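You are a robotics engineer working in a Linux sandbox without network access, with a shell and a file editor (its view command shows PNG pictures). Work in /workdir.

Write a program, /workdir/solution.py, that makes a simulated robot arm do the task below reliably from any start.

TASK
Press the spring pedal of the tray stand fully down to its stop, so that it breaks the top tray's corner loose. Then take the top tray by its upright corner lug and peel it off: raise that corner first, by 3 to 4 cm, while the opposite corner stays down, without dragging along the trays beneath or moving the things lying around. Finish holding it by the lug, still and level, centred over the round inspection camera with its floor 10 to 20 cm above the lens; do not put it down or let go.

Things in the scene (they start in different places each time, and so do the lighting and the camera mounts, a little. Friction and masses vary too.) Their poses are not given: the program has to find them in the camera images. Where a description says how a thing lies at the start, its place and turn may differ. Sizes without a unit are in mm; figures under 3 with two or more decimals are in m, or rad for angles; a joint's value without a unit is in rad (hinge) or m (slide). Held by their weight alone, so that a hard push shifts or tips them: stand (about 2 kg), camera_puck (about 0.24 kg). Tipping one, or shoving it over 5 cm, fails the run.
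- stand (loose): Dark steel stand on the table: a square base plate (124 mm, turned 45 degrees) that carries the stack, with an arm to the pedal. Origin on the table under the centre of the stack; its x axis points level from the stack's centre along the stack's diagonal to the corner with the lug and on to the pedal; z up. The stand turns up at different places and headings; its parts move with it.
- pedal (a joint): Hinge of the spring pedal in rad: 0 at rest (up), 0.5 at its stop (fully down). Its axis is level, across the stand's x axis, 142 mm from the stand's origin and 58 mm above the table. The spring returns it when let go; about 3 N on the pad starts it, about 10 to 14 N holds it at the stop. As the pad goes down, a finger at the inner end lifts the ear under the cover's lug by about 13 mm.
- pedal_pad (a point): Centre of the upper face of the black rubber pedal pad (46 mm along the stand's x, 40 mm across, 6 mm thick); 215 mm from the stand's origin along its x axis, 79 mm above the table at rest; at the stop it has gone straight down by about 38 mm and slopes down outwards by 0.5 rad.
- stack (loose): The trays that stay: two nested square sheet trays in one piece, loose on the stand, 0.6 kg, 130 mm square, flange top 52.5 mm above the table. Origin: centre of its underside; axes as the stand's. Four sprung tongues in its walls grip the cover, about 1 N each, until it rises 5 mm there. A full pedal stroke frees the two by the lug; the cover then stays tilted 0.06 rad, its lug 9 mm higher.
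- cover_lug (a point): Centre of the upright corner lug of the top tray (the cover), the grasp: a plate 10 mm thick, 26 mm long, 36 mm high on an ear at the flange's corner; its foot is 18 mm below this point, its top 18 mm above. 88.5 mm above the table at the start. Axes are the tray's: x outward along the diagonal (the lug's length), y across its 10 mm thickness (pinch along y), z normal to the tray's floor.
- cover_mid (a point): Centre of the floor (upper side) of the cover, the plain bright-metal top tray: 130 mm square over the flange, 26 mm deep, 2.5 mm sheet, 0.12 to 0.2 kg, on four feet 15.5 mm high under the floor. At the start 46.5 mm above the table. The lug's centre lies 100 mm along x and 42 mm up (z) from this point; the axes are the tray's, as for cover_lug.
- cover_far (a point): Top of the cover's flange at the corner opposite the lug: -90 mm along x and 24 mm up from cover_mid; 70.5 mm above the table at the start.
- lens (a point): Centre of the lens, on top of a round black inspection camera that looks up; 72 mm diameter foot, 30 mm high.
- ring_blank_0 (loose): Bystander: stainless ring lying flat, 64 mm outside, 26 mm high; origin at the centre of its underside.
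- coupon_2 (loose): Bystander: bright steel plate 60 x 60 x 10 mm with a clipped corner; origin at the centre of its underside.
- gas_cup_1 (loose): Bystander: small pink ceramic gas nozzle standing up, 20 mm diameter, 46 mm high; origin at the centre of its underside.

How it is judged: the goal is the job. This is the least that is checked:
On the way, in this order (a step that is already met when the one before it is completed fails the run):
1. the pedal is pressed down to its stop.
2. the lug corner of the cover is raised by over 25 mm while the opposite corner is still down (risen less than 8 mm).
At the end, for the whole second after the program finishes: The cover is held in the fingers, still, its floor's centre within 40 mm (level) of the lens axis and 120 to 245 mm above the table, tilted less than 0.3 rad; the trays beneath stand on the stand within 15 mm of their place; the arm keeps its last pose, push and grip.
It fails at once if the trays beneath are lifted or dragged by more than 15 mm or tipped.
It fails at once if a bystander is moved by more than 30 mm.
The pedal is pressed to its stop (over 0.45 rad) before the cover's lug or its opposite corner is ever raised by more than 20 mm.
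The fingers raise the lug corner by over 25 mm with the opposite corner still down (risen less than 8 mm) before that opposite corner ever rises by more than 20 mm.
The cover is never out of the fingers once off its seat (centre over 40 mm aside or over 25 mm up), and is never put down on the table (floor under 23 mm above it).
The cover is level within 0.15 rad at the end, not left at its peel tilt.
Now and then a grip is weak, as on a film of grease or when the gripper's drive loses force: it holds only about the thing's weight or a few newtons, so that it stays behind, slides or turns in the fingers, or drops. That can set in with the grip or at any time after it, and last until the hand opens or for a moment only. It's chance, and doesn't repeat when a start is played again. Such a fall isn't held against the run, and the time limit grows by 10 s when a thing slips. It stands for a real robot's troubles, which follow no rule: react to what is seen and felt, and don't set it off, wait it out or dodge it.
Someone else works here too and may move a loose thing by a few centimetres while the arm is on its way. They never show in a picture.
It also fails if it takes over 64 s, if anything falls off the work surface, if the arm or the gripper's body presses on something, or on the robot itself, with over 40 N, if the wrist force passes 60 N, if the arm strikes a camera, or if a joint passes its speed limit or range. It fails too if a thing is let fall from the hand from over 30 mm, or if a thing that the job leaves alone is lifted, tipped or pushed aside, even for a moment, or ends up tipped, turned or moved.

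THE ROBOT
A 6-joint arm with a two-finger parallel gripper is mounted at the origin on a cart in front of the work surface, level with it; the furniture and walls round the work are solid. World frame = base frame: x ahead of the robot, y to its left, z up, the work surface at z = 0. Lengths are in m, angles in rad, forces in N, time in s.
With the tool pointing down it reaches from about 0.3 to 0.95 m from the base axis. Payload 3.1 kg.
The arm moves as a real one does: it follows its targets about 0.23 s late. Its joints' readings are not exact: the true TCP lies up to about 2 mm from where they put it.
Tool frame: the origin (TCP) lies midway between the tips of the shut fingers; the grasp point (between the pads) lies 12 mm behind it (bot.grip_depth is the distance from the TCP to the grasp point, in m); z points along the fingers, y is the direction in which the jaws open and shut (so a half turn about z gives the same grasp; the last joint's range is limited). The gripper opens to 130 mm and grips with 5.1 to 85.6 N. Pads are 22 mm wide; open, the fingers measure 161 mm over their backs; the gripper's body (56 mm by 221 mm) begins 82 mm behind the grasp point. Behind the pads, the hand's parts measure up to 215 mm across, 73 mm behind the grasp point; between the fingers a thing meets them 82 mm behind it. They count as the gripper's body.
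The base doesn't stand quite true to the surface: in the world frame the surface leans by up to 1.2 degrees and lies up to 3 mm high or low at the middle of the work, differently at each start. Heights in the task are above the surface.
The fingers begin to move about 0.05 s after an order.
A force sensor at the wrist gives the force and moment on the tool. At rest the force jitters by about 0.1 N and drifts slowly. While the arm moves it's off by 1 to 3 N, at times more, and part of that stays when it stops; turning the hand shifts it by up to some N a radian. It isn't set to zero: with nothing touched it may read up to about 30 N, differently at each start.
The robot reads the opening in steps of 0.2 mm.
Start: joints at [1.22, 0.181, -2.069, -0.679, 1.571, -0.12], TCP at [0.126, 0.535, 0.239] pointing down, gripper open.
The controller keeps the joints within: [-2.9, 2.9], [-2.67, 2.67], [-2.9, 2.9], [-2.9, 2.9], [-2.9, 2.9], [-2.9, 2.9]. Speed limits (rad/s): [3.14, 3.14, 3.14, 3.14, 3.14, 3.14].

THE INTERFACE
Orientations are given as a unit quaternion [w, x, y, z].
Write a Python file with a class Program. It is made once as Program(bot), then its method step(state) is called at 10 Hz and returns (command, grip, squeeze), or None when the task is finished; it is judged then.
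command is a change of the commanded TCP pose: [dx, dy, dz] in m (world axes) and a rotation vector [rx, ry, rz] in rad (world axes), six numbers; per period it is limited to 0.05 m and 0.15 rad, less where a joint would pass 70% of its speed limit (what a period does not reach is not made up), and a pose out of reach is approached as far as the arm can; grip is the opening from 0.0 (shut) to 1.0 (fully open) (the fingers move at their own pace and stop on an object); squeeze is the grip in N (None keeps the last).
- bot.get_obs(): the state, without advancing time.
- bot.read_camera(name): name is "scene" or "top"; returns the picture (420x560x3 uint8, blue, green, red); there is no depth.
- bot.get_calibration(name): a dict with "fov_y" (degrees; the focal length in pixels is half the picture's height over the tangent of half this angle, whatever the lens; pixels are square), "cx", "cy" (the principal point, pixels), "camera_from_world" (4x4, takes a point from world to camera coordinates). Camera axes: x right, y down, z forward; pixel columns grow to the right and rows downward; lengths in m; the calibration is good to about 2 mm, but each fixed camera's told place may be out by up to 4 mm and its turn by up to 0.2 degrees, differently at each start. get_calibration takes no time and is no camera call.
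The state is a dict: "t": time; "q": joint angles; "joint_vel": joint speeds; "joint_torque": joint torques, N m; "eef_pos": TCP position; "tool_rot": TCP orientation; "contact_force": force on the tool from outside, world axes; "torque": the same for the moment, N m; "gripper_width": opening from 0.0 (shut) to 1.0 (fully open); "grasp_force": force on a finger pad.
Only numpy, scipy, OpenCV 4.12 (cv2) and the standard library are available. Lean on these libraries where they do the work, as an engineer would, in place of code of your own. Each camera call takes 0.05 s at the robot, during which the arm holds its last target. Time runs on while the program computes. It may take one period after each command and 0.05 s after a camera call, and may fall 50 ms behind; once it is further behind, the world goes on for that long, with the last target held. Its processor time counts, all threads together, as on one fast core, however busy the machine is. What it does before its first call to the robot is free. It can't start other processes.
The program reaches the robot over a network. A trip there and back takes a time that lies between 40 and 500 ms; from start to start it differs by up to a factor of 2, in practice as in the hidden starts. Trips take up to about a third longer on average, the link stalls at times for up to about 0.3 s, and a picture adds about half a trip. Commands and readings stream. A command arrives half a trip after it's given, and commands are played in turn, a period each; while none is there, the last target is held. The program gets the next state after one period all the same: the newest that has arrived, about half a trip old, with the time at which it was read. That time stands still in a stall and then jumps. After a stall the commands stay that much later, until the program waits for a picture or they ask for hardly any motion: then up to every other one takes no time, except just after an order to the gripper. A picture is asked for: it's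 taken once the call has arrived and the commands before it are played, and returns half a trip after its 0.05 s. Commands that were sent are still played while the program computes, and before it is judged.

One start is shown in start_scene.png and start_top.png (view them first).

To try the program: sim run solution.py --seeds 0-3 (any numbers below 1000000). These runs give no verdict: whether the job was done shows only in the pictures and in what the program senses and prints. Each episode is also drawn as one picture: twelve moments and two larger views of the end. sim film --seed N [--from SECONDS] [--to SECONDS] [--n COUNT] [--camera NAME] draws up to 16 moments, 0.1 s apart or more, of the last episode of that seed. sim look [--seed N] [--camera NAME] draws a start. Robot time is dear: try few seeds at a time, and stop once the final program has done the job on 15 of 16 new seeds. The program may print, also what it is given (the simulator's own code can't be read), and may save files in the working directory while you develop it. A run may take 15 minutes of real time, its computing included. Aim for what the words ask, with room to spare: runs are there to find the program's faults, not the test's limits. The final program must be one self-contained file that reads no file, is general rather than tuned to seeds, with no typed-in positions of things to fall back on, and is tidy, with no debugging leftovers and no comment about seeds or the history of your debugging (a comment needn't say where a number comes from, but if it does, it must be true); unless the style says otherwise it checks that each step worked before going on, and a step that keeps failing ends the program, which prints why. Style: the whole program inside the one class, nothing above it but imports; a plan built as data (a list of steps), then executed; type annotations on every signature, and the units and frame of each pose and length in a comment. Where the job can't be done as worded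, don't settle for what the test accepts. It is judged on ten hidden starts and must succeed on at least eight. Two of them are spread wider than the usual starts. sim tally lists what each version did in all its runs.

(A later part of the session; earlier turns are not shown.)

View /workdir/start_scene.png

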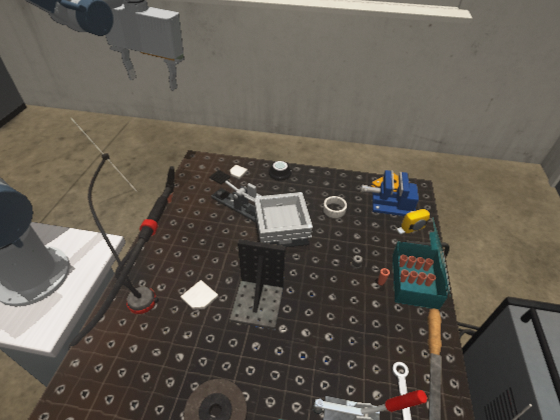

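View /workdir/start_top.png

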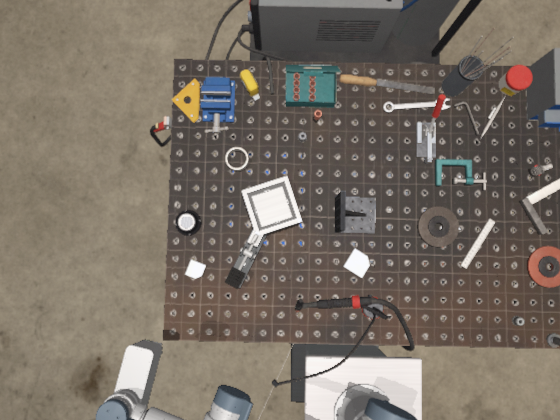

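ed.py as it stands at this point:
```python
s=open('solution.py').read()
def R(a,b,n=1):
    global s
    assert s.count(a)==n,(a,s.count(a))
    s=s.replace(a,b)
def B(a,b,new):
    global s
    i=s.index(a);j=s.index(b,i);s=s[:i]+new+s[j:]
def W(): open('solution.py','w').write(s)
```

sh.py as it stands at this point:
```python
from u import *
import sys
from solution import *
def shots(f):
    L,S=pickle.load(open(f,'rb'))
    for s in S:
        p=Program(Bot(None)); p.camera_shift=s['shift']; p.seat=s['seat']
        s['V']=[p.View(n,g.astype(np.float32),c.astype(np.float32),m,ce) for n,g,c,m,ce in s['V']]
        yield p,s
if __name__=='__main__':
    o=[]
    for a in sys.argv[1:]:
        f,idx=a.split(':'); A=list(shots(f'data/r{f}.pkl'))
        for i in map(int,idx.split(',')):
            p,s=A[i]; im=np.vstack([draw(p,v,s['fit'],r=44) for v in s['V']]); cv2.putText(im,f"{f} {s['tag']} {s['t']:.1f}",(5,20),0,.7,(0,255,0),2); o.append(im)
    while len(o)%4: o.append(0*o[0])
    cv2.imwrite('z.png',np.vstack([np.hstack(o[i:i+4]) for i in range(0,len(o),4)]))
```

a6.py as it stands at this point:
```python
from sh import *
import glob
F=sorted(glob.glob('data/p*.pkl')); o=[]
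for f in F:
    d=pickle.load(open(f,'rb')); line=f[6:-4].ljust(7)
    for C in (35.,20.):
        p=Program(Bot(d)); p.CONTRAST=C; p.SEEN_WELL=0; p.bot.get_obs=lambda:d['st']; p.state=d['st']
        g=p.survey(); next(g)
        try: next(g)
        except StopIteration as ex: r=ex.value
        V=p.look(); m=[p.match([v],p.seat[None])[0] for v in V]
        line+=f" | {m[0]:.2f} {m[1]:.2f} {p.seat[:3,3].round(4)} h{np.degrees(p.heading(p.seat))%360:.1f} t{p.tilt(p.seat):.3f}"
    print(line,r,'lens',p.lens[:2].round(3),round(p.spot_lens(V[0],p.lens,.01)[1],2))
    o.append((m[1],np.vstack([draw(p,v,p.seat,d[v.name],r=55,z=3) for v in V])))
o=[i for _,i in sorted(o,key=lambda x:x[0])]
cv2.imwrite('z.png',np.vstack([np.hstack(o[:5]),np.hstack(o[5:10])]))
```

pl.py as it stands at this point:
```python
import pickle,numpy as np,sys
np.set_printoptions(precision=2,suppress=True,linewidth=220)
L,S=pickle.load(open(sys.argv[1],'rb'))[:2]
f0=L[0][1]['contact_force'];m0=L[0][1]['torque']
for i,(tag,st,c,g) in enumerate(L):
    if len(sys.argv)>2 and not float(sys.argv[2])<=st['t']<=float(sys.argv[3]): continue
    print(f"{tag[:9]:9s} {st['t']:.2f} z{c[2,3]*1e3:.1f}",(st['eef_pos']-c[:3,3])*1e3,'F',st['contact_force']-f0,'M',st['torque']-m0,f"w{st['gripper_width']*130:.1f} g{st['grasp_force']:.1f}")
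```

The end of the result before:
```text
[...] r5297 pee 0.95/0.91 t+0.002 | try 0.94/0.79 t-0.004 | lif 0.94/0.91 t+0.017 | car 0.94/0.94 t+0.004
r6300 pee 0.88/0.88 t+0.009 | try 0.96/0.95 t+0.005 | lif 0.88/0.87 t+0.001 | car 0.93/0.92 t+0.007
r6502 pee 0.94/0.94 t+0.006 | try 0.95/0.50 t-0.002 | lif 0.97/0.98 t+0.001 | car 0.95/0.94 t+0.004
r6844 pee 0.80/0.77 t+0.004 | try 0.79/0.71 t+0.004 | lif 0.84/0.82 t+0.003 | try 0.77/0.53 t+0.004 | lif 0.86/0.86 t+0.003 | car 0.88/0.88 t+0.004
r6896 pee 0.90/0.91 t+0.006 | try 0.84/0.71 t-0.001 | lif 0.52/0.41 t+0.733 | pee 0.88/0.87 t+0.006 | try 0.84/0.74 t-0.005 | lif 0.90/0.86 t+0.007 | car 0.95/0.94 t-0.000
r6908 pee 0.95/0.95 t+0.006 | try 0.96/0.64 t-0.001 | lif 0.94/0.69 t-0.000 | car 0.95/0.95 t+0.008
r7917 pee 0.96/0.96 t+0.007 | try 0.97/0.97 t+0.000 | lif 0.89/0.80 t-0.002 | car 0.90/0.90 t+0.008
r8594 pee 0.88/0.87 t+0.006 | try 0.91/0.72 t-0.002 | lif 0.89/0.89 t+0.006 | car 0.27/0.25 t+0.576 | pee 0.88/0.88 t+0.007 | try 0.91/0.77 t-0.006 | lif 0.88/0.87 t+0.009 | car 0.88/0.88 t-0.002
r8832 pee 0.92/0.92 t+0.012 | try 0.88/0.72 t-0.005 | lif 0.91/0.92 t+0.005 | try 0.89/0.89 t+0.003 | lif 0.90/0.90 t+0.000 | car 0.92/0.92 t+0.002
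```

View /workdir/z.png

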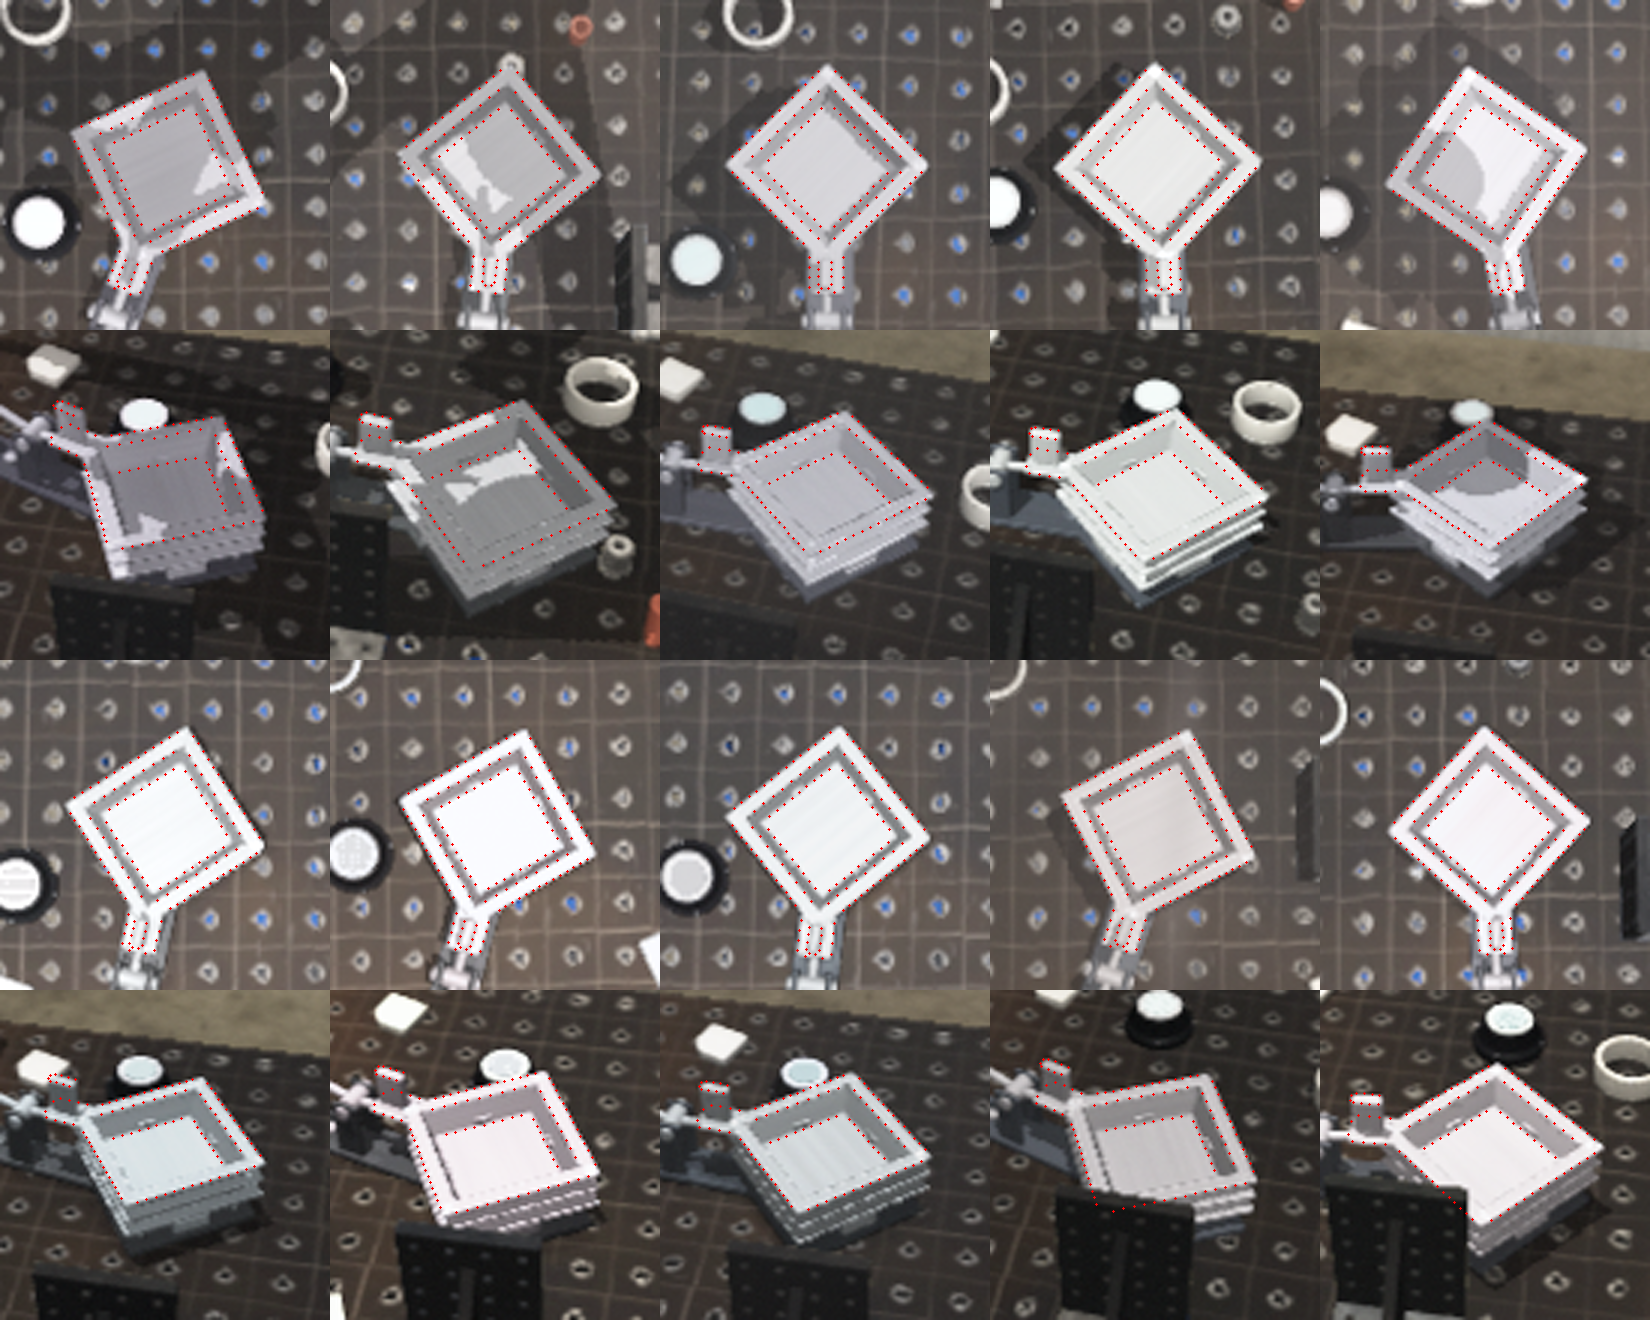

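```bash
cd /workdir; python - <<'E'
from ed import *
R('CONTRAST = 35.0','CONTRAST = 20.0')
R('''        if min(self.match([view], self.seat[None])[0] for view in views) < self.SEEN_WELL:
''','''        from_above, from_side = (self.match([view], self.seat[None])[0] for view in views)
        if from_above < self.SEEN_WELL or from_side < self.SEEN:
''')
R("# least match for the cover: in the hand's shadow, and with the arm away","# least match for the cover: allowing for shadow, and in plain view")
R('''        if score < self.SEEN and self.hand_at_seat():
            return "the cover is not to be seen"
        if score < self.SEEN:
''','''        turned = self.pitch(expected, cover)
        if self.hand_at_seat():
            if score < self.SEEN:
                return "the cover is not to be seen"
        elif score < (self.SEEN_WELL if turned > 0.45 else self.SEEN):
''')
R('''        self.sight_lens(views)
        turned = self.pitch(expected, cover)
''','''        self.sight_lens(views)
''')
R("the cover's top is not to be seen, so","the cover's top is hardly to be seen, so")
R('turned > 0.45','turned > self.MAX_TURN')
R('self.check_held(0.45)','self.check_held(self.MAX_TURN)',2)
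R('''    HANGING_PITCH =''','''    MAX_TURN = 0.45  # rad of turn in the fingers, once airborne, that tilting the hand makes up for
    HANGING_PITCH =''')
W()
E
python mkdev.py; for s in 205 311 316; do sim run dev.py --seeds $s; done
```

```text
seed 205: ran (31.17 s, 1.38 s of it while the program computed)
  peaks (forces smoothed over 0.04 s; joint_speed as a share of its limit): {'wrist_N': 19.48, 'joint_speed': 0.31}; upsets: ['camera_puck was moved 21 mm at 2.8 s']
  printed:
    /workdir/data/r9762.pkl
    Pedal at its stop, with 18 N on the pad.
    Peeled: the lug corner rose by 35 mm, the far one by -10 mm.
    Holding the cover 140 mm over the lens, 1 mm from the aim, tilted 0.008 rad.
    survey@0.0 Lt0.84/626 reach pedal@0.4 [m0.73 p-0.011 lug-1 far1 d0.4] Lt0.85/20 Ls0.48/18 press pedal@3.8 dz-1.2 check cover loose@12.7 [m0.75 p0.059 lug9 far-2 d3.3] Lt0.33/63 Ls0.45/3 grasp lug@15.8 [m0.80 p0.057 lug9 far-2 d0.3] Lt0.36/52 Ls0.42/4 peel@19.7 [m0.61 p0.241 lug35 far-10 d0.7] Lt0.37/2 Ls0.33/59 try lift@22.5 [m0.58 p0.244 lug53 far8 d0.6] Lt0.38/2 Ls0.34/59 lift@24.1 [m0.79 p0.028 lug124 far119 d2.0] Lt0.30/35 Ls0.55/38 carry@26.4 [m0.79 p0.025 lug126 far122 d1.6] Lt0.44/10 Ls0.61/37 [m0.82 p0.010 lug124 far122 d0.6] Lt0.46/16 Ls0.61/0
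seed 205 drawn, picture: /workdir/pics/film_72_205.png
1 run
seed 311: ran (28.12 s, 1.22 s of it while the program computed)
  peaks (forces smoothed over 0.04 s; joint_speed as a share of its limit): {'wrist_N': 20.31, 'joint_speed': 0.31}
  printed:
    /workdir/data/r9432.pkl
    Pedal at its stop, with 18 N on the pad.
    Peeled: the lug corner rose by 35 mm, the far one by -8 mm.
    Holding the cover 140 mm over the lens, 4 mm from the aim, tilted 0.002 rad.
    survey@0.0 Lt0.83/649 reach pedal@0.3 [m0.85 p-0.003 lug-0 far0 d0.1] Lt0.83/0 Ls0.76/2 press pedal@3.7 dz0.4 check cover loose@11.4 [m0.86 p0.063 lug11 far-1 d2.3] Lt0.37/46 Ls0.74/3 grasp lug@14.4 [m0.89 p0.057 lug10 far-1 d0.2] Lt0.38/32 Ls0.67/2 peel@18.3 [m0.91 p0.232 lug35 far-8 d3.8] Lt0.72/6 Ls0.29/42 try lift@20.9 [m0.93 p0.234 lug53 far10 d0.2] Lt0.73/0 Ls0.26/31 lift@22.5 [m0.90 p0.004 lug122 far121 d2.0] Lt0.40/45 Ls0.52/2 carry@24.8 [m0.91 p0.009 lug124 far122 d1.0] Lt0.33/59 Ls0.76/3
seed 311 drawn, picture: /workdir/pics/film_73_311.png
1 run
seed 316: ran (31.93 s, 1.67 s of it while the program computed)
  peaks (forces smoothed over 0.04 s; joint_speed as a share of its limit): {'wrist_N': 23.2, 'joint_speed': 0.3}; upsets: ['camera_puck was moved 19 mm at 3.4 s']
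  printed:
    /workdir/data/r2645.pkl
    Pedal at its stop, with 19 N on the pad.
    Peeled: the lug corner rose by 35 mm, the far one by -9 mm.
    Holding the cover 140 mm over the lens, 3 mm from the aim, tilted 0.006 rad.
    survey@0.0 Lt0.85/579 reach pedal@0.4 [m0.78 p-0.009 lug-1 far1 d0.2] Lt0.84/19 Ls0.64/22 press pedal@4.5 dz4.4 check cover loose@13.4 [m0.74 p0.064 lug10 far-2 d3.7] Lt0.84/0 Ls0.42/6 grasp lug@16.5 [m0.83 p0.063 lug10 far-2 d0.1] Lt0.84/0 Ls0.31/68 peel@20.8 [m0.66 p0.236 lug35 far-9 d1.3] Lt0.84/0 Ls0.66/2 try lift@23.6 [m0.62 p0.235 lug53 far9 d0.2] Lt0.84/0 Ls0.59/3 lift@25.3 [m0.85 p0.011 lug125 far123 d1.6] Lt0.84/0 Ls0.71/3 carry@27.6 [m0.80 p0.020 lug125 far121 d0.9] Lt0.42/27 Ls0.71/3
seed 316 drawn, picture: /workdir/pics/film_74_316.png
1 run
```

```bash
cd /workdir; cat > a7.py <<'E'
from sh import *
import glob
cell,half=.002,20
rad=np.hypot(*np.meshgrid(*[np.arange(-half,half+1)*cell]*2))
def A(im): return cv2.matchTemplate(np.log(im+10),np.where(rad<.022,1,np.where(rad<.036,-.6,0)).astype(np.float32),cv2.TM_CCOEFF_NORMED)
def Bm(r): return lambda im: cv2.matchTemplate(np.log(im+10),(rad<.022).astype(np.float32),cv2.TM_CCOEFF_NORMED,mask=(rad<r).astype(np.float32))
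def C(im):
    L=np.log(im+10); t=[]
    for a in np.arange(24)*np.pi/12:
        sh=lambda r: L[half+round(r*np.sin(a)):,half+round(r*np.cos(a)):][:L.shape[0]-2*half,:L.shape[1]-2*half]
        t.append(np.clip((sh(9)-sh(13.5))/.6,-1,1))
    return np.mean(t,0)
M={'A':A,'B30':Bm(.030),'C':C}; res={}; o=[]
for f in sorted(glob.glob('data/r*.pkl')):
    S=list(shots(f)); truth=S[-1][1]['lens']
    for p,s in S:
        if s['t']<18.2: continue
        for v in s['V']:
            im,grid=p.plan_view(v,truth,.1,cell); d=np.linalg.norm(grid[half:-half,half:-half]-truth,axis=2)
            for k,fn in M.items():
                sc=np.nan_to_num(fn(im)); res.setdefault((v.name,k),[]).append((sc[d<.012].max(),sc[d>.02].max(),s['tag']=='carry'))
            if '9762' in f and v.name=='scene': o.append(cv2.resize(im,None,fx=3,fy=3))
for k,r in res.items():
    r=np.array(r); c=r[r[:,2]>0]; print(k,'true pct',np.percentile(r[:,0],[10,30,50]).round(2),'false top',np.sort(r[:,1])[-4:].round(2),'| carry true low',np.sort(c[:,0])[:4].round(2),'false',c[:,1].max().round(2))
cv2.imwrite('z.png',np.hstack(o))
E
python a7.py
```

View /workdir/z.png

```text
('top', 'A') true pct [0.19 0.29 0.54] false top [0.44 0.53 0.54 0.54] | carry true low [0.   0.09 0.1  0.1 ] false 0.44
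('top', 'B30') true pct [0.34 0.47 0.74] false top [inf inf inf inf] | carry true low [-0.01  0.27  0.27  0.29] false inf
('top', 'C') true pct [0.14 0.35 0.74] false top [0.53 0.53 0.54 0.55] | carry true low [0.03 0.03 0.04 0.1 ] false 0.53
('scene', 'A') true pct [0.2  0.41 0.6 ] false top [0.44 0.45 0.46 0.55] | carry true low [0.25 0.43 0.46 0.56] false 0.46
('scene', 'B30') true pct [0.32 0.58 0.78] false top [0.6  0.62 0.75  inf] | carry true low [0.41 0.68 0.69 0.78] false 0.56
('scene', 'C') true pct [0.21 0.46 0.82] false top [0.62 0.63 0.65 0.71] | carry true low [0.36 0.69 0.71 0.94] false 0.71
/workdir/a7.py:24: RuntimeWarning: overflow encountered in multiply
  r=np.array(r); c=r[r[:,2]>0]; print(k,'true pct',np.percentile(r[:,0],[10,30,50]).round(2),'false top',np.sort(r[:,1])[-4:].round(2),'| carry true low',np.sort(c[:,0])[:4].round(2),'false',c[:,1].max().round(2))
[ WARN:0@4.034] global loadsave.cpp:1063 imwrite_ Unsupported depth image for selected encoder is fallbacked to CV_8U.
```

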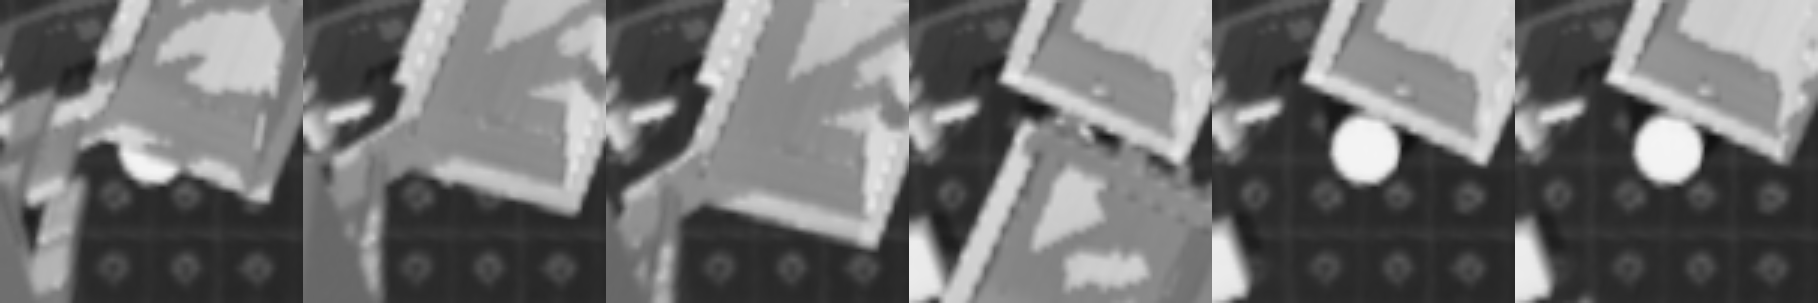

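```bash
cd /workdir; sed -i "s/^M={.*}; res/M={'AC':lambda im:(A(im)+C(im))\/2}; res/" a7.py; python a7.py 2>/dev/null
```

```text
('top', 'AC') true pct [0.16 0.31 0.62] false top [0.47 0.51 0.51 0.51] | carry true low [0.02 0.06 0.07 0.09] false 0.44
('scene', 'AC') true pct [0.21 0.45 0.72] false top [0.51 0.51 0.55 0.58] | carry true low [0.3  0.56 0.58 0.77] false 0.58
```

```bash
cd /workdir; python - <<'E'
from ed import *
R('LENS_SEEN = 0.5 ','LENS_SEEN = 0.66 ')
R('''        scores = cv2.matchTemplate(np.log(image + 10), shape.astype(np.float32), cv2.TM_CCOEFF_NORMED)
        _, score, _, (i, j) = cv2.minMaxLoc(scores)
        return grid''','''        image = np.log(image + 10)  # so that a shadow does not change the contrast
        likeness = cv2.matchTemplate(image, shape.astype(np.float32), cv2.TM_CCOEFF_NORMED)
        rim = []  # the step in brightness across the disc's rim, all the way round
        for angle in np.arange(24) * np.pi / 12:
            spoke = np.array([np.sin(angle), np.cos(angle)]) * self.LENS_RADIUS / cell  # cells
            inner, outer = (np.roll(image, -np.round(k * spoke).astype(int), (0, 1)) for k in (0.82, 1.23))
            rim.append(np.clip((inner - outer)[half:-half, half:-half] / 0.6, -1, 1))
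        _, score, _, (i, j) = cv2.minMaxLoc((likeness + np.mean(rim, axis=0)) / 2)
        return grid''')
W()
E
awk 'length>120{print NR": "length}' solution.py; python a6.py | head -33 | awk '{print $(NF-4),$(NF-2),$(NF-1),$NF}' | tr '\n' ';'; echo; sim run solution.py --seeds 400-407
```

```text
None [0.512 0.454] 0.92;None [0.5 0.49] 0.92;lens 0.5 ] 0.93;None [0.478 0.388] 0.92;None [0.506 0.434] 0.92;None [0.482 0.414] 0.92;None [0.49 0.424] 0.91;None [0.516 0.452] 0.9;lens 0.46 ] 0.91;None [0.512 0.478] 0.91;None [0.508 0.466] 0.92;lens 0.42 ] 0.93;None [0.514 0.478] 0.91;None [0.512 0.478] 0.91;None [0.522 0.466] 0.92;None [0.588 0.398] 0.92;None [0.538 0.444] 0.91;None [0.59 0.408] 0.91;None [0.5 0.432] 0.92;None [0.51 0.38] 0.92;None [0.524 0.498] 0.9;None [0.514 0.436] 0.91;lens 0.36 ] 0.93;None [0.54 0.42] 0.92;None [0.484 0.472] 0.91;None [0.566 0.368] 0.92;lens 0.38 ] 0.92;None [0.466 0.342] 0.92;None [0.532 0.482] 0.92;None [0.498 0.434] 0.92;None [0.51 0.486] 0.92;None [0.52 0.474] 0.92;None [0.586 0.402] 0.92;
seed 400: ran (31.23 s, 1.51 s of it while the program computed)
  peaks (forces smoothed over 0.04 s; joint_speed as a share of its limit): {'wrist_N': 21.63, 'joint_speed': 0.32}
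  printed:
    Pedal at its stop, with 19 N on the pad.
    Peeled: the lug corner rose by 36 mm, the far one by -8 mm.
    Holding the cover 140 mm over the lens, 3 mm from the aim, tilted 0.002 rad.
seed 401: ran (30.99 s, 1.46 s of it while the program computed)
  peaks (forces smoothed over 0.04 s; joint_speed as a share of its limit): {'wrist_N': 24.63, 'joint_speed': 0.29}
  printed:
    Pedal at its stop, with 21 N on the pad.
    Peeled: the lug corner rose by 33 mm, the far one by -10 mm.
    Holding the cover 140 mm over the lens, 6 mm from the aim, tilted 0.006 rad.
seed 402: ran (29.87 s, 1.77 s of it while the program computed)
  peaks (forces smoothed over 0.04 s; joint_speed as a share of its limit): {'wrist_N': 18.63, 'joint_speed': 0.32}; upsets: ['camera_puck was moved 20 mm at 2.5 s']
  printed:
    Pedal at its stop, with 17 N on the pad.
    Peeled: the lug corner rose by 34 mm, the far one by -9 mm.
    Holding the cover 140 mm over the lens, 2 mm from the aim, tilted 0.011 rad.
seed 403: ran (31.17 s, 1.45 s of it while the program computed)
  peaks (forces smoothed over 0.04 s; joint_speed as a share of its limit): {'wrist_N': 21.8, 'joint_speed': 0.29}; upsets: ['camera_puck was moved 28 mm at 14.7 s']
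  printed:
    Pedal at its stop, with 19 N on the pad.
    Peeled: the lug corner rose by 35 mm, the far one by -10 mm.
    Holding the cover 140 mm over the lens, 2 mm from the aim, tilted 0.002 rad.
seed 404: ran (30.83 s, 1.88 s of it while the program computed)
  peaks (forces smoothed over 0.04 s; joint_speed as a share of its limit): {'wrist_N': 20.81, 'joint_speed': 0.33}; upsets: ['camera_puck was moved 27 mm at 15.3 s']
  printed:
    Pedal at its stop, with 18 N on the pad.
    Peeled: the lug corner rose by 35 mm, the far one by -9 mm.
    Holding the cover 140 mm over the lens, 7 mm from the aim, tilted 0.006 rad.
seed 405: ran (28.89 s, 1.57 s of it while the program computed)
  peaks (forces smoothed over 0.04 s; joint_speed as a share of its limit): {'wrist_N': 38.46, 'joint_speed': 0.26}
  printed:
    Pedal at its stop, with 31 N on the pad.
    Peeled: the lug corner rose by 35 mm, the far one by -10 mm.
    Holding the cover 141 mm over the lens, 5 mm from the aim, tilted 0.009 rad.
seed 406: ran (30.98 s, 1.74 s of it while the program computed)
  peaks (forces smoothed over 0.04 s; joint_speed as a share of its limit): {'wrist_N': 20.93, 'joint_speed': 0.31}
  printed:
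    Pedal at its stop, with 19 N on the pad.
    Peeled: the lug corner rose by 35 mm, the far one by -9 mm.
    Holding the cover 139 mm over the lens, 4 mm from the aim, tilted 0.004 rad.
seed 407: ran (31.37 s, 1.9 s of it while the program computed)
  peaks (forces smoothed over 0.04 s; joint_speed as a share of its limit): {'wrist_N': 21.35, 'joint_speed': 0.33}
  printed:
    Pedal at its stop, with 19 N on the pad.
    Peeled: the lug corner rose by 36 mm, the far one by -10 mm.
    Holding the cover 140 mm over the lens, 2 mm from the aim, tilted 0.008 rad.
seed 400 drawn, picture: /workdir/pics/film_82_400.png
seed 401 drawn, picture: /workdir/pics/film_82_401.png
seed 402 drawn, picture: /workdir/pics/film_82_402.png
seed 403 drawn, picture: /workdir/pics/film_82_403.png
seed 404 drawn, picture: /workdir/pics/film_82_404.png
seed 405 drawn, picture: /workdir/pics/film_82_405.png
seed 406 drawn, picture: /workdir/pics/film_82_406.png
seed 407 drawn, picture: /workdir/pics/film_82_407.png
8 run
```

```bash
cd /workdir; python mkdev.py; sim run dev.py --seeds 405 | tee o.txt; python pl.py $(grep -o '/workdir/data/r[0-9]*.pkl' o.txt) 4 11.5 | cut -c1-130
```

View /workdir/pics/film_82_405.png

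```text
seed 405: ran (30.07 s, 2.68 s of it while the program computed)
  peaks (forces smoothed over 0.04 s; joint_speed as a share of its limit): {'wrist_N': 38.3, 'joint_speed': 0.26}
  printed:
    /workdir/data/r172.pkl
    Pedal at its stop, with 32 N on the pad.
    Peeled: the lug corner rose by 35 mm, the far one by -10 mm.
    Holding the cover 141 mm over the lens, 5 mm from the aim, tilted 0.008 rad.
    survey@0.0 Lt0.92/687 reach pedal@0.4 [m0.95 p-0.002 lug-0 far0 d0.0] Lt0.92/0 Ls0.87/3 press pedal@5.6 dz-2.9 check cover loose@11.1 [m0.96 p0.058 lug9 far-2 d0.4] Lt0.92/0 Ls0.39/48 grasp lug@13.7 [m1.00 p0.055 lug8 far-2 d0.1] Lt0.92/0 Ls0.43/59 peel@18.1 [m0.88 p0.241 lug35 far-10 d3.0] Lt0.92/0 Ls0.44/32 try lift@20.9 [m0.85 p0.239 lug53 far9 d0.7] Lt0.92/0 Ls0.44/55 lift@22.6 [m1.00 p0.014 lug124 far121 d1.6] Lt0.92/0 Ls0.34/6 carry@25.0 [m0.95 p0.019 lug127 far123 d3.0] Lt0.39/60 Ls0.91/3
seed 405 drawn, picture: /workdir/pics/film_83_405.png
1 run
reach ped 4.04 z192.1 [-5.92  5.23 18.84] F [ 0.04 -0.46  0.31] M [ 0.01 -0.07  0.11] w0.5 g0.0
reach ped 4.14 z172.9 [-2.51  2.84 36.26] F [ 0.56 -0.05  0.05] M [0.03 0.01 0.1 ] w0.5 g0.0
reach ped 4.24 z151.7 [ 0.37  2.15 51.86] F [0.29 0.23 0.69] M [ 0.05 -0.04  0.1 ] w0.5 g0.0
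reach ped 4.34 z132.6 [ 1.03  1.72 58.2 ] F [ 0.4  -0.29  0.97] M [ 0.06 -0.01  0.11] w0.5 g0.0
reach ped 4.44 z119.4 [ 1.48  1.57 54.32] F [ 0.12  0.78 -0.03] M [ 0.05 -0.03  0.1 ] w0.5 g0.0
reach ped 4.54 z114.7 [ 1.54  1.45 40.34] F [-0.15 -1.36 -0.16] M [ 0.05 -0.03  0.11] w0.5 g0.0
reach ped 4.64 z114.7 [ 1.21  1.3  23.62] F [ 0.45 -0.04 -0.45] M [ 0.06 -0.02  0.11] w0.5 g0.0
reach ped 4.74 z114.7 [ 0.73  1.18 11.96] F [ 0.51 -0.58 -0.92] M [ 0.05 -0.03  0.1 ] w0.5 g0.0
reach ped 4.84 z114.7 [0.46 1.15 5.87] F [ 0.47 -0.16 -0.52] M [ 0.05 -0.02  0.11] w0.5 g0.0
reach ped 4.94 z114.7 [-0.    1.13  3.08] F [ 0.22 -0.23 -0.54] M [ 0.05 -0.03  0.1 ] w0.5 g0.0
reach ped 5.04 z114.7 [-0.36  1.1   1.86] F [ 0.23 -0.37 -0.39] M [ 0.05 -0.03  0.11] w0.5 g0.0
reach ped 5.13 z114.7 [-0.59  1.08  1.32] F [ 0.21  0.03 -0.36] M [ 0.06 -0.04  0.11] w0.5 g0.0
reach ped 5.23 z114.7 [-0.79  1.06  0.98] F [ 0.08 -0.06 -0.03] M [ 0.05 -0.03  0.1 ] w0.5 g0.0
press ped 5.90 z113.2 [-0.15  0.08  2.01] F [ 0.26 -0.2  -0.05] M [ 0.06 -0.03  0.1 ] w0.5 g0.0
press ped 6.00 z107.8 [-0.4   0.3   7.35] F [ 0.37 -0.08  0.09] M [ 0.05 -0.02  0.11] w0.5 g0.0
press ped 6.10 z101.2 [-0.59  0.6  13.2 ] F [0.25 0.02 0.13] M [ 0.05 -0.03  0.11] w0.5 g0.0
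press ped 6.20 z95.8 [-0.71  0.81 15.84] F [ 0.3  -0.23  0.49] M [ 0.05 -0.03  0.11] w0.5 g0.0
press ped 6.30 z93.7 [-0.66  0.77 13.19] F [ 0.36 -0.75 -0.74] M [ 0.05 -0.03  0.1 ] w0.5 g0.0
press ped 6.40 z91.7 [-0.51  0.42  9.86] F [ 0.35 -0.24 -0.61] M [ 0.05 -0.04  0.12] w0.5 g0.0
press ped 6.50 z89.7 [-0.36  0.19  7.68] F [ 0.66  0.01 -0.48] M [ 0.05 -0.03  0.11] w0.5 g0.0
press ped 6.60 z87.7 [-0.16  0.09  6.77] F [ 0.21  0.15 -0.3 ] M [ 0.05 -0.04  0.11] w0.5 g0.0
press ped 6.70 z85.7 [-0.06  0.05  6.42] F [ 0.18 -0.22  0.18] M [ 0.06 -0.03  0.1 ] w0.5 g0.0
press ped 6.80 z83.7 [-0.03  0.03  6.27] F [ 0.4  -0.36 -0.13] M [ 0.06 -0.03  0.11] w0.5 g0.0
press ped 6.90 z81.7 [-0.    0.02  6.22] F [ 0.09 -0.35  0.21] M [ 0.05 -0.03  0.11] w0.5 g0.0
press ped 7.00 z79.7 [-0.02  0.01  6.17] F [ 0.36 -0.24 -0.03] M [ 0.06 -0.03  0.11] w0.5 g0.0
press ped 7.10 z77.7 [-0.02  0.    6.15] F [ 0.13  0.29 -0.14] M [ 0.05 -0.03  0.1 ] w0.5 g0.0
press ped 7.20 z75.7 [-0.02 -0.    6.15] F [ 0.25  0.08 -0.36] M [ 0.05 -0.03  0.11] w0.5 g0.0
press ped 7.30 z73.7 [-0.03 -0.01  6.13] F [0.12 0.02 0.07] M [ 0.06 -0.03  0.11] w0.5 g0.0
press ped 7.40 z71.7 [-0.02 -0.01  6.13] F [ 0.18 -0.13 -0.48] M [ 0.05 -0.04  0.12] w0.5 g0.0
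press ped 7.50 z69.7 [-0.36 -0.03  6.1 ] F [-3.32 -0.56  4.03] M [-0.1   0.79  0.08] w0.5 g2.2
press ped 7.60 z67.7 [-0.82 -0.08  5.88] F [-5.84 -2.05  5.3 ] M [-0.3   1.2   0.09] w0.5 g2.9
press ped 7.70 z65.7 [-0.94 -0.02  5.86] F [-5.91 -2.07  5.66] M [-0.3   1.22  0.1 ] w0.5 g3.3
press ped 7.80 z63.7 [-0.79  0.14  6.  ] F [-5.83 -2.18  6.34] M [-0.29  1.2   0.1 ] w0.5 g3.5
press ped 7.90 z61.7 [-0.83  0.22  6.01] F [-6.01 -1.91  6.05] M [-0.31  1.23  0.09] w0.5 g3.7
press ped 8.00 z61.7 [-0.81  0.3   4.05] F [-5.69 -1.88  6.92] M [-0.31  1.23  0.08] w0.5 g3.9
press ped 8.10 z61.7 [-0.83  0.34  2.13] F [-5.89 -1.43  6.36] M [-0.32  1.22  0.08] w0.5 g4.1
press ped 8.20 z61.7 [-0.88  0.34  0.85] F [-6.04 -1.43  6.54] M [-0.32  1.23  0.08] w0.5 g4.2
press ped 8.30 z61.7 [-0.86  0.35  0.27] F [-5.96 -1.63  6.63] M [-0.32  1.23  0.09] w0.5 g4.2
press ped 8.39 z61.7 [-0.84  0.37  0.05] F [-5.87 -1.68  6.5 ] M [-0.33  1.23  0.09] w0.5 g4.2
press ped 8.50 z61.7 [-0.83  0.38 -0.06] F [-5.88 -1.82  6.52] M [-0.33  1.22  0.08] w0.5 g4.2
press ped 8.60 z61.1 [-0.82  0.38  0.49] F [-5.89 -1.8   6.51] M [-0.32  1.23  0.08] w0.5 g4.2
press ped 8.70 z59.5 [-0.8   0.38  2.11] F [-6.07 -1.73  6.54] M [-0.33  1.22  0.08] w0.5 g4.2
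press ped 8.80 z57.1 [-0.77  0.39  4.26] F [-5.89 -2.02  6.69] M [-0.35  1.23  0.08] w0.5 g4.3
press ped 8.90 z54.4 [-0.73  0.43  6.11] F [-6.   -1.84  6.75] M [-0.36  1.23  0.08] w0.5 g4.4
press ped 9.00 z52.0 [-0.7   0.46  6.99] F [-6.05 -2.    7.63] M [-0.34  1.25  0.09] w0.5 g4.6
press ped 9.10 z50.4 [-0.69  0.48  6.58] F [-5.93 -2.07  7.93] M [-0.34  1.25  0.08] w0.5 g4.8
press ped 9.20 z49.8 [-0.52  0.48  5.01] F [-7.39 -1.7  10.17] M [-0.45  1.27 -0.01] w0.5 g4.7
press ped 9.30 z49.8 [0.1  0.36 3.95] F [-14.09  -2.85  20.37] M [-1.4   1.39 -0.67] w0.5 g4.9
press ped 9.40 z49.8 [0.63 0.32 3.42] F [-18.56  -2.67  26.77] M [-1.88  1.51 -1.  ] w0.5 g4.9
press ped 9.50 z49.8 [0.92 0.33 3.17] F [-20.78  -1.67  29.64] M [-2.02  1.57 -1.11] w0.5 g4.9
press ped 9.60 z49.8 [1.03 0.34 3.05] F [-21.48  -1.45  30.55] M [-2.07  1.58 -1.14] w0.5 g4.9
press ped 9.70 z49.8 [1.09 0.35 3.  ] F [-21.69  -1.1   30.9 ] M [-2.08  1.58 -1.17] w0.5 g4.9
press ped 9.79 z49.8 [1.11 0.36 2.98] F [-21.94  -1.1   30.98] M [-2.08  1.59 -1.17] w0.5 g4.9
press ped 9.90 z49.8 [1.13 0.37 2.98] F [-21.86  -1.09  30.95] M [-2.09  1.59 -1.18] w0.5 g4.9
press ped 10.00 z51.6 [1.13 0.36 1.16] F [-21.81  -1.15  31.07] M [-2.09  1.59 -1.17] w0.5 g4.9
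press ped 10.10 z56.6 [ 1.14  0.36 -3.77] F [-21.82  -1.17  31.  ] M [-2.09  1.59 -1.17] w0.5 g4.9
press ped 10.20 z63.3 [  1.05   0.34 -10.43] F [-13.69  -2.24  24.2 ] M [-1.57  0.87 -0.82] w0.5 g4.5
press ped 10.30 z70.1 [  0.51   0.26 -16.25] F [1.34 0.45 7.11] M [ 0.12 -0.33  0.12] w0.5 g3.4
press ped 10.40 z75.0 [  0.39   0.24 -17.49] F [1.3  0.08 6.26] M [ 0.14 -0.38  0.13] w0.5 g2.8
press ped 10.50 z76.8 [  0.56   0.28 -13.79] F [2.69 0.74 4.88] M [ 0.19 -0.62  0.11] w0.5 g2.0
press ped 10.60 z81.5 [  0.41   0.19 -13.13] F [2.79 0.68 2.95] M [ 0.16 -0.61  0.12] w0.5 g1.5
press ped 10.70 z94.3 [ -0.13   0.03 -21.92] F [2.31 0.33 1.78] M [ 0.15 -0.52  0.12] w0.5 g1.2
press ped 10.80 z111.8 [ -0.71  -0.14 -35.43] F [ 1.49  0.12 -0.21] M [ 0.11 -0.37  0.11] w0.5 g0.8
press ped 10.90 z129.3 [ -1.72  -0.56 -46.2 ] F [-0.21 -0.4  -1.75] M [ 0.04 -0.03  0.11] w0.5 g0.0
press ped 11.00 z142.1 [ -1.45  -0.73 -47.2 ] F [ 0.5   0.18 -0.66] M [ 0.06 -0.04  0.11] w0.5 g0.0
press ped 11.10 z146.8 [ -0.99  -0.64 -37.04] F [ 0.31 -0.69 -0.24] M [ 0.04 -0.04  0.1 ] w0.5 g0.0
check cov 11.20 z156.1 [ -0.68  -0.56 -31.69] F [ 0.15 -0.18  0.1 ] M [ 0.05 -0.04  0.11] w0.5 g0.0
check cov 11.30 z178.4 [ -0.86  -0.6  -43.04] F [ 0.25 -0.46 -0.28] M [ 0.04 -0.04  0.11] w8.7 g0.0
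check cov 11.40 z200.7 [ -1.42  -0.74 -56.07] F [ 0.31 -0.19 -1.35] M [ 0.05 -0.04  0.11] w34.8 g0.0
check cov 11.50 z210.0 [ -1.46  -0.74 -51.81] F [ 0.64  0.8  -0.28] M [ 0.04 -0.04  0.1 ] w43.8 g0.0
```

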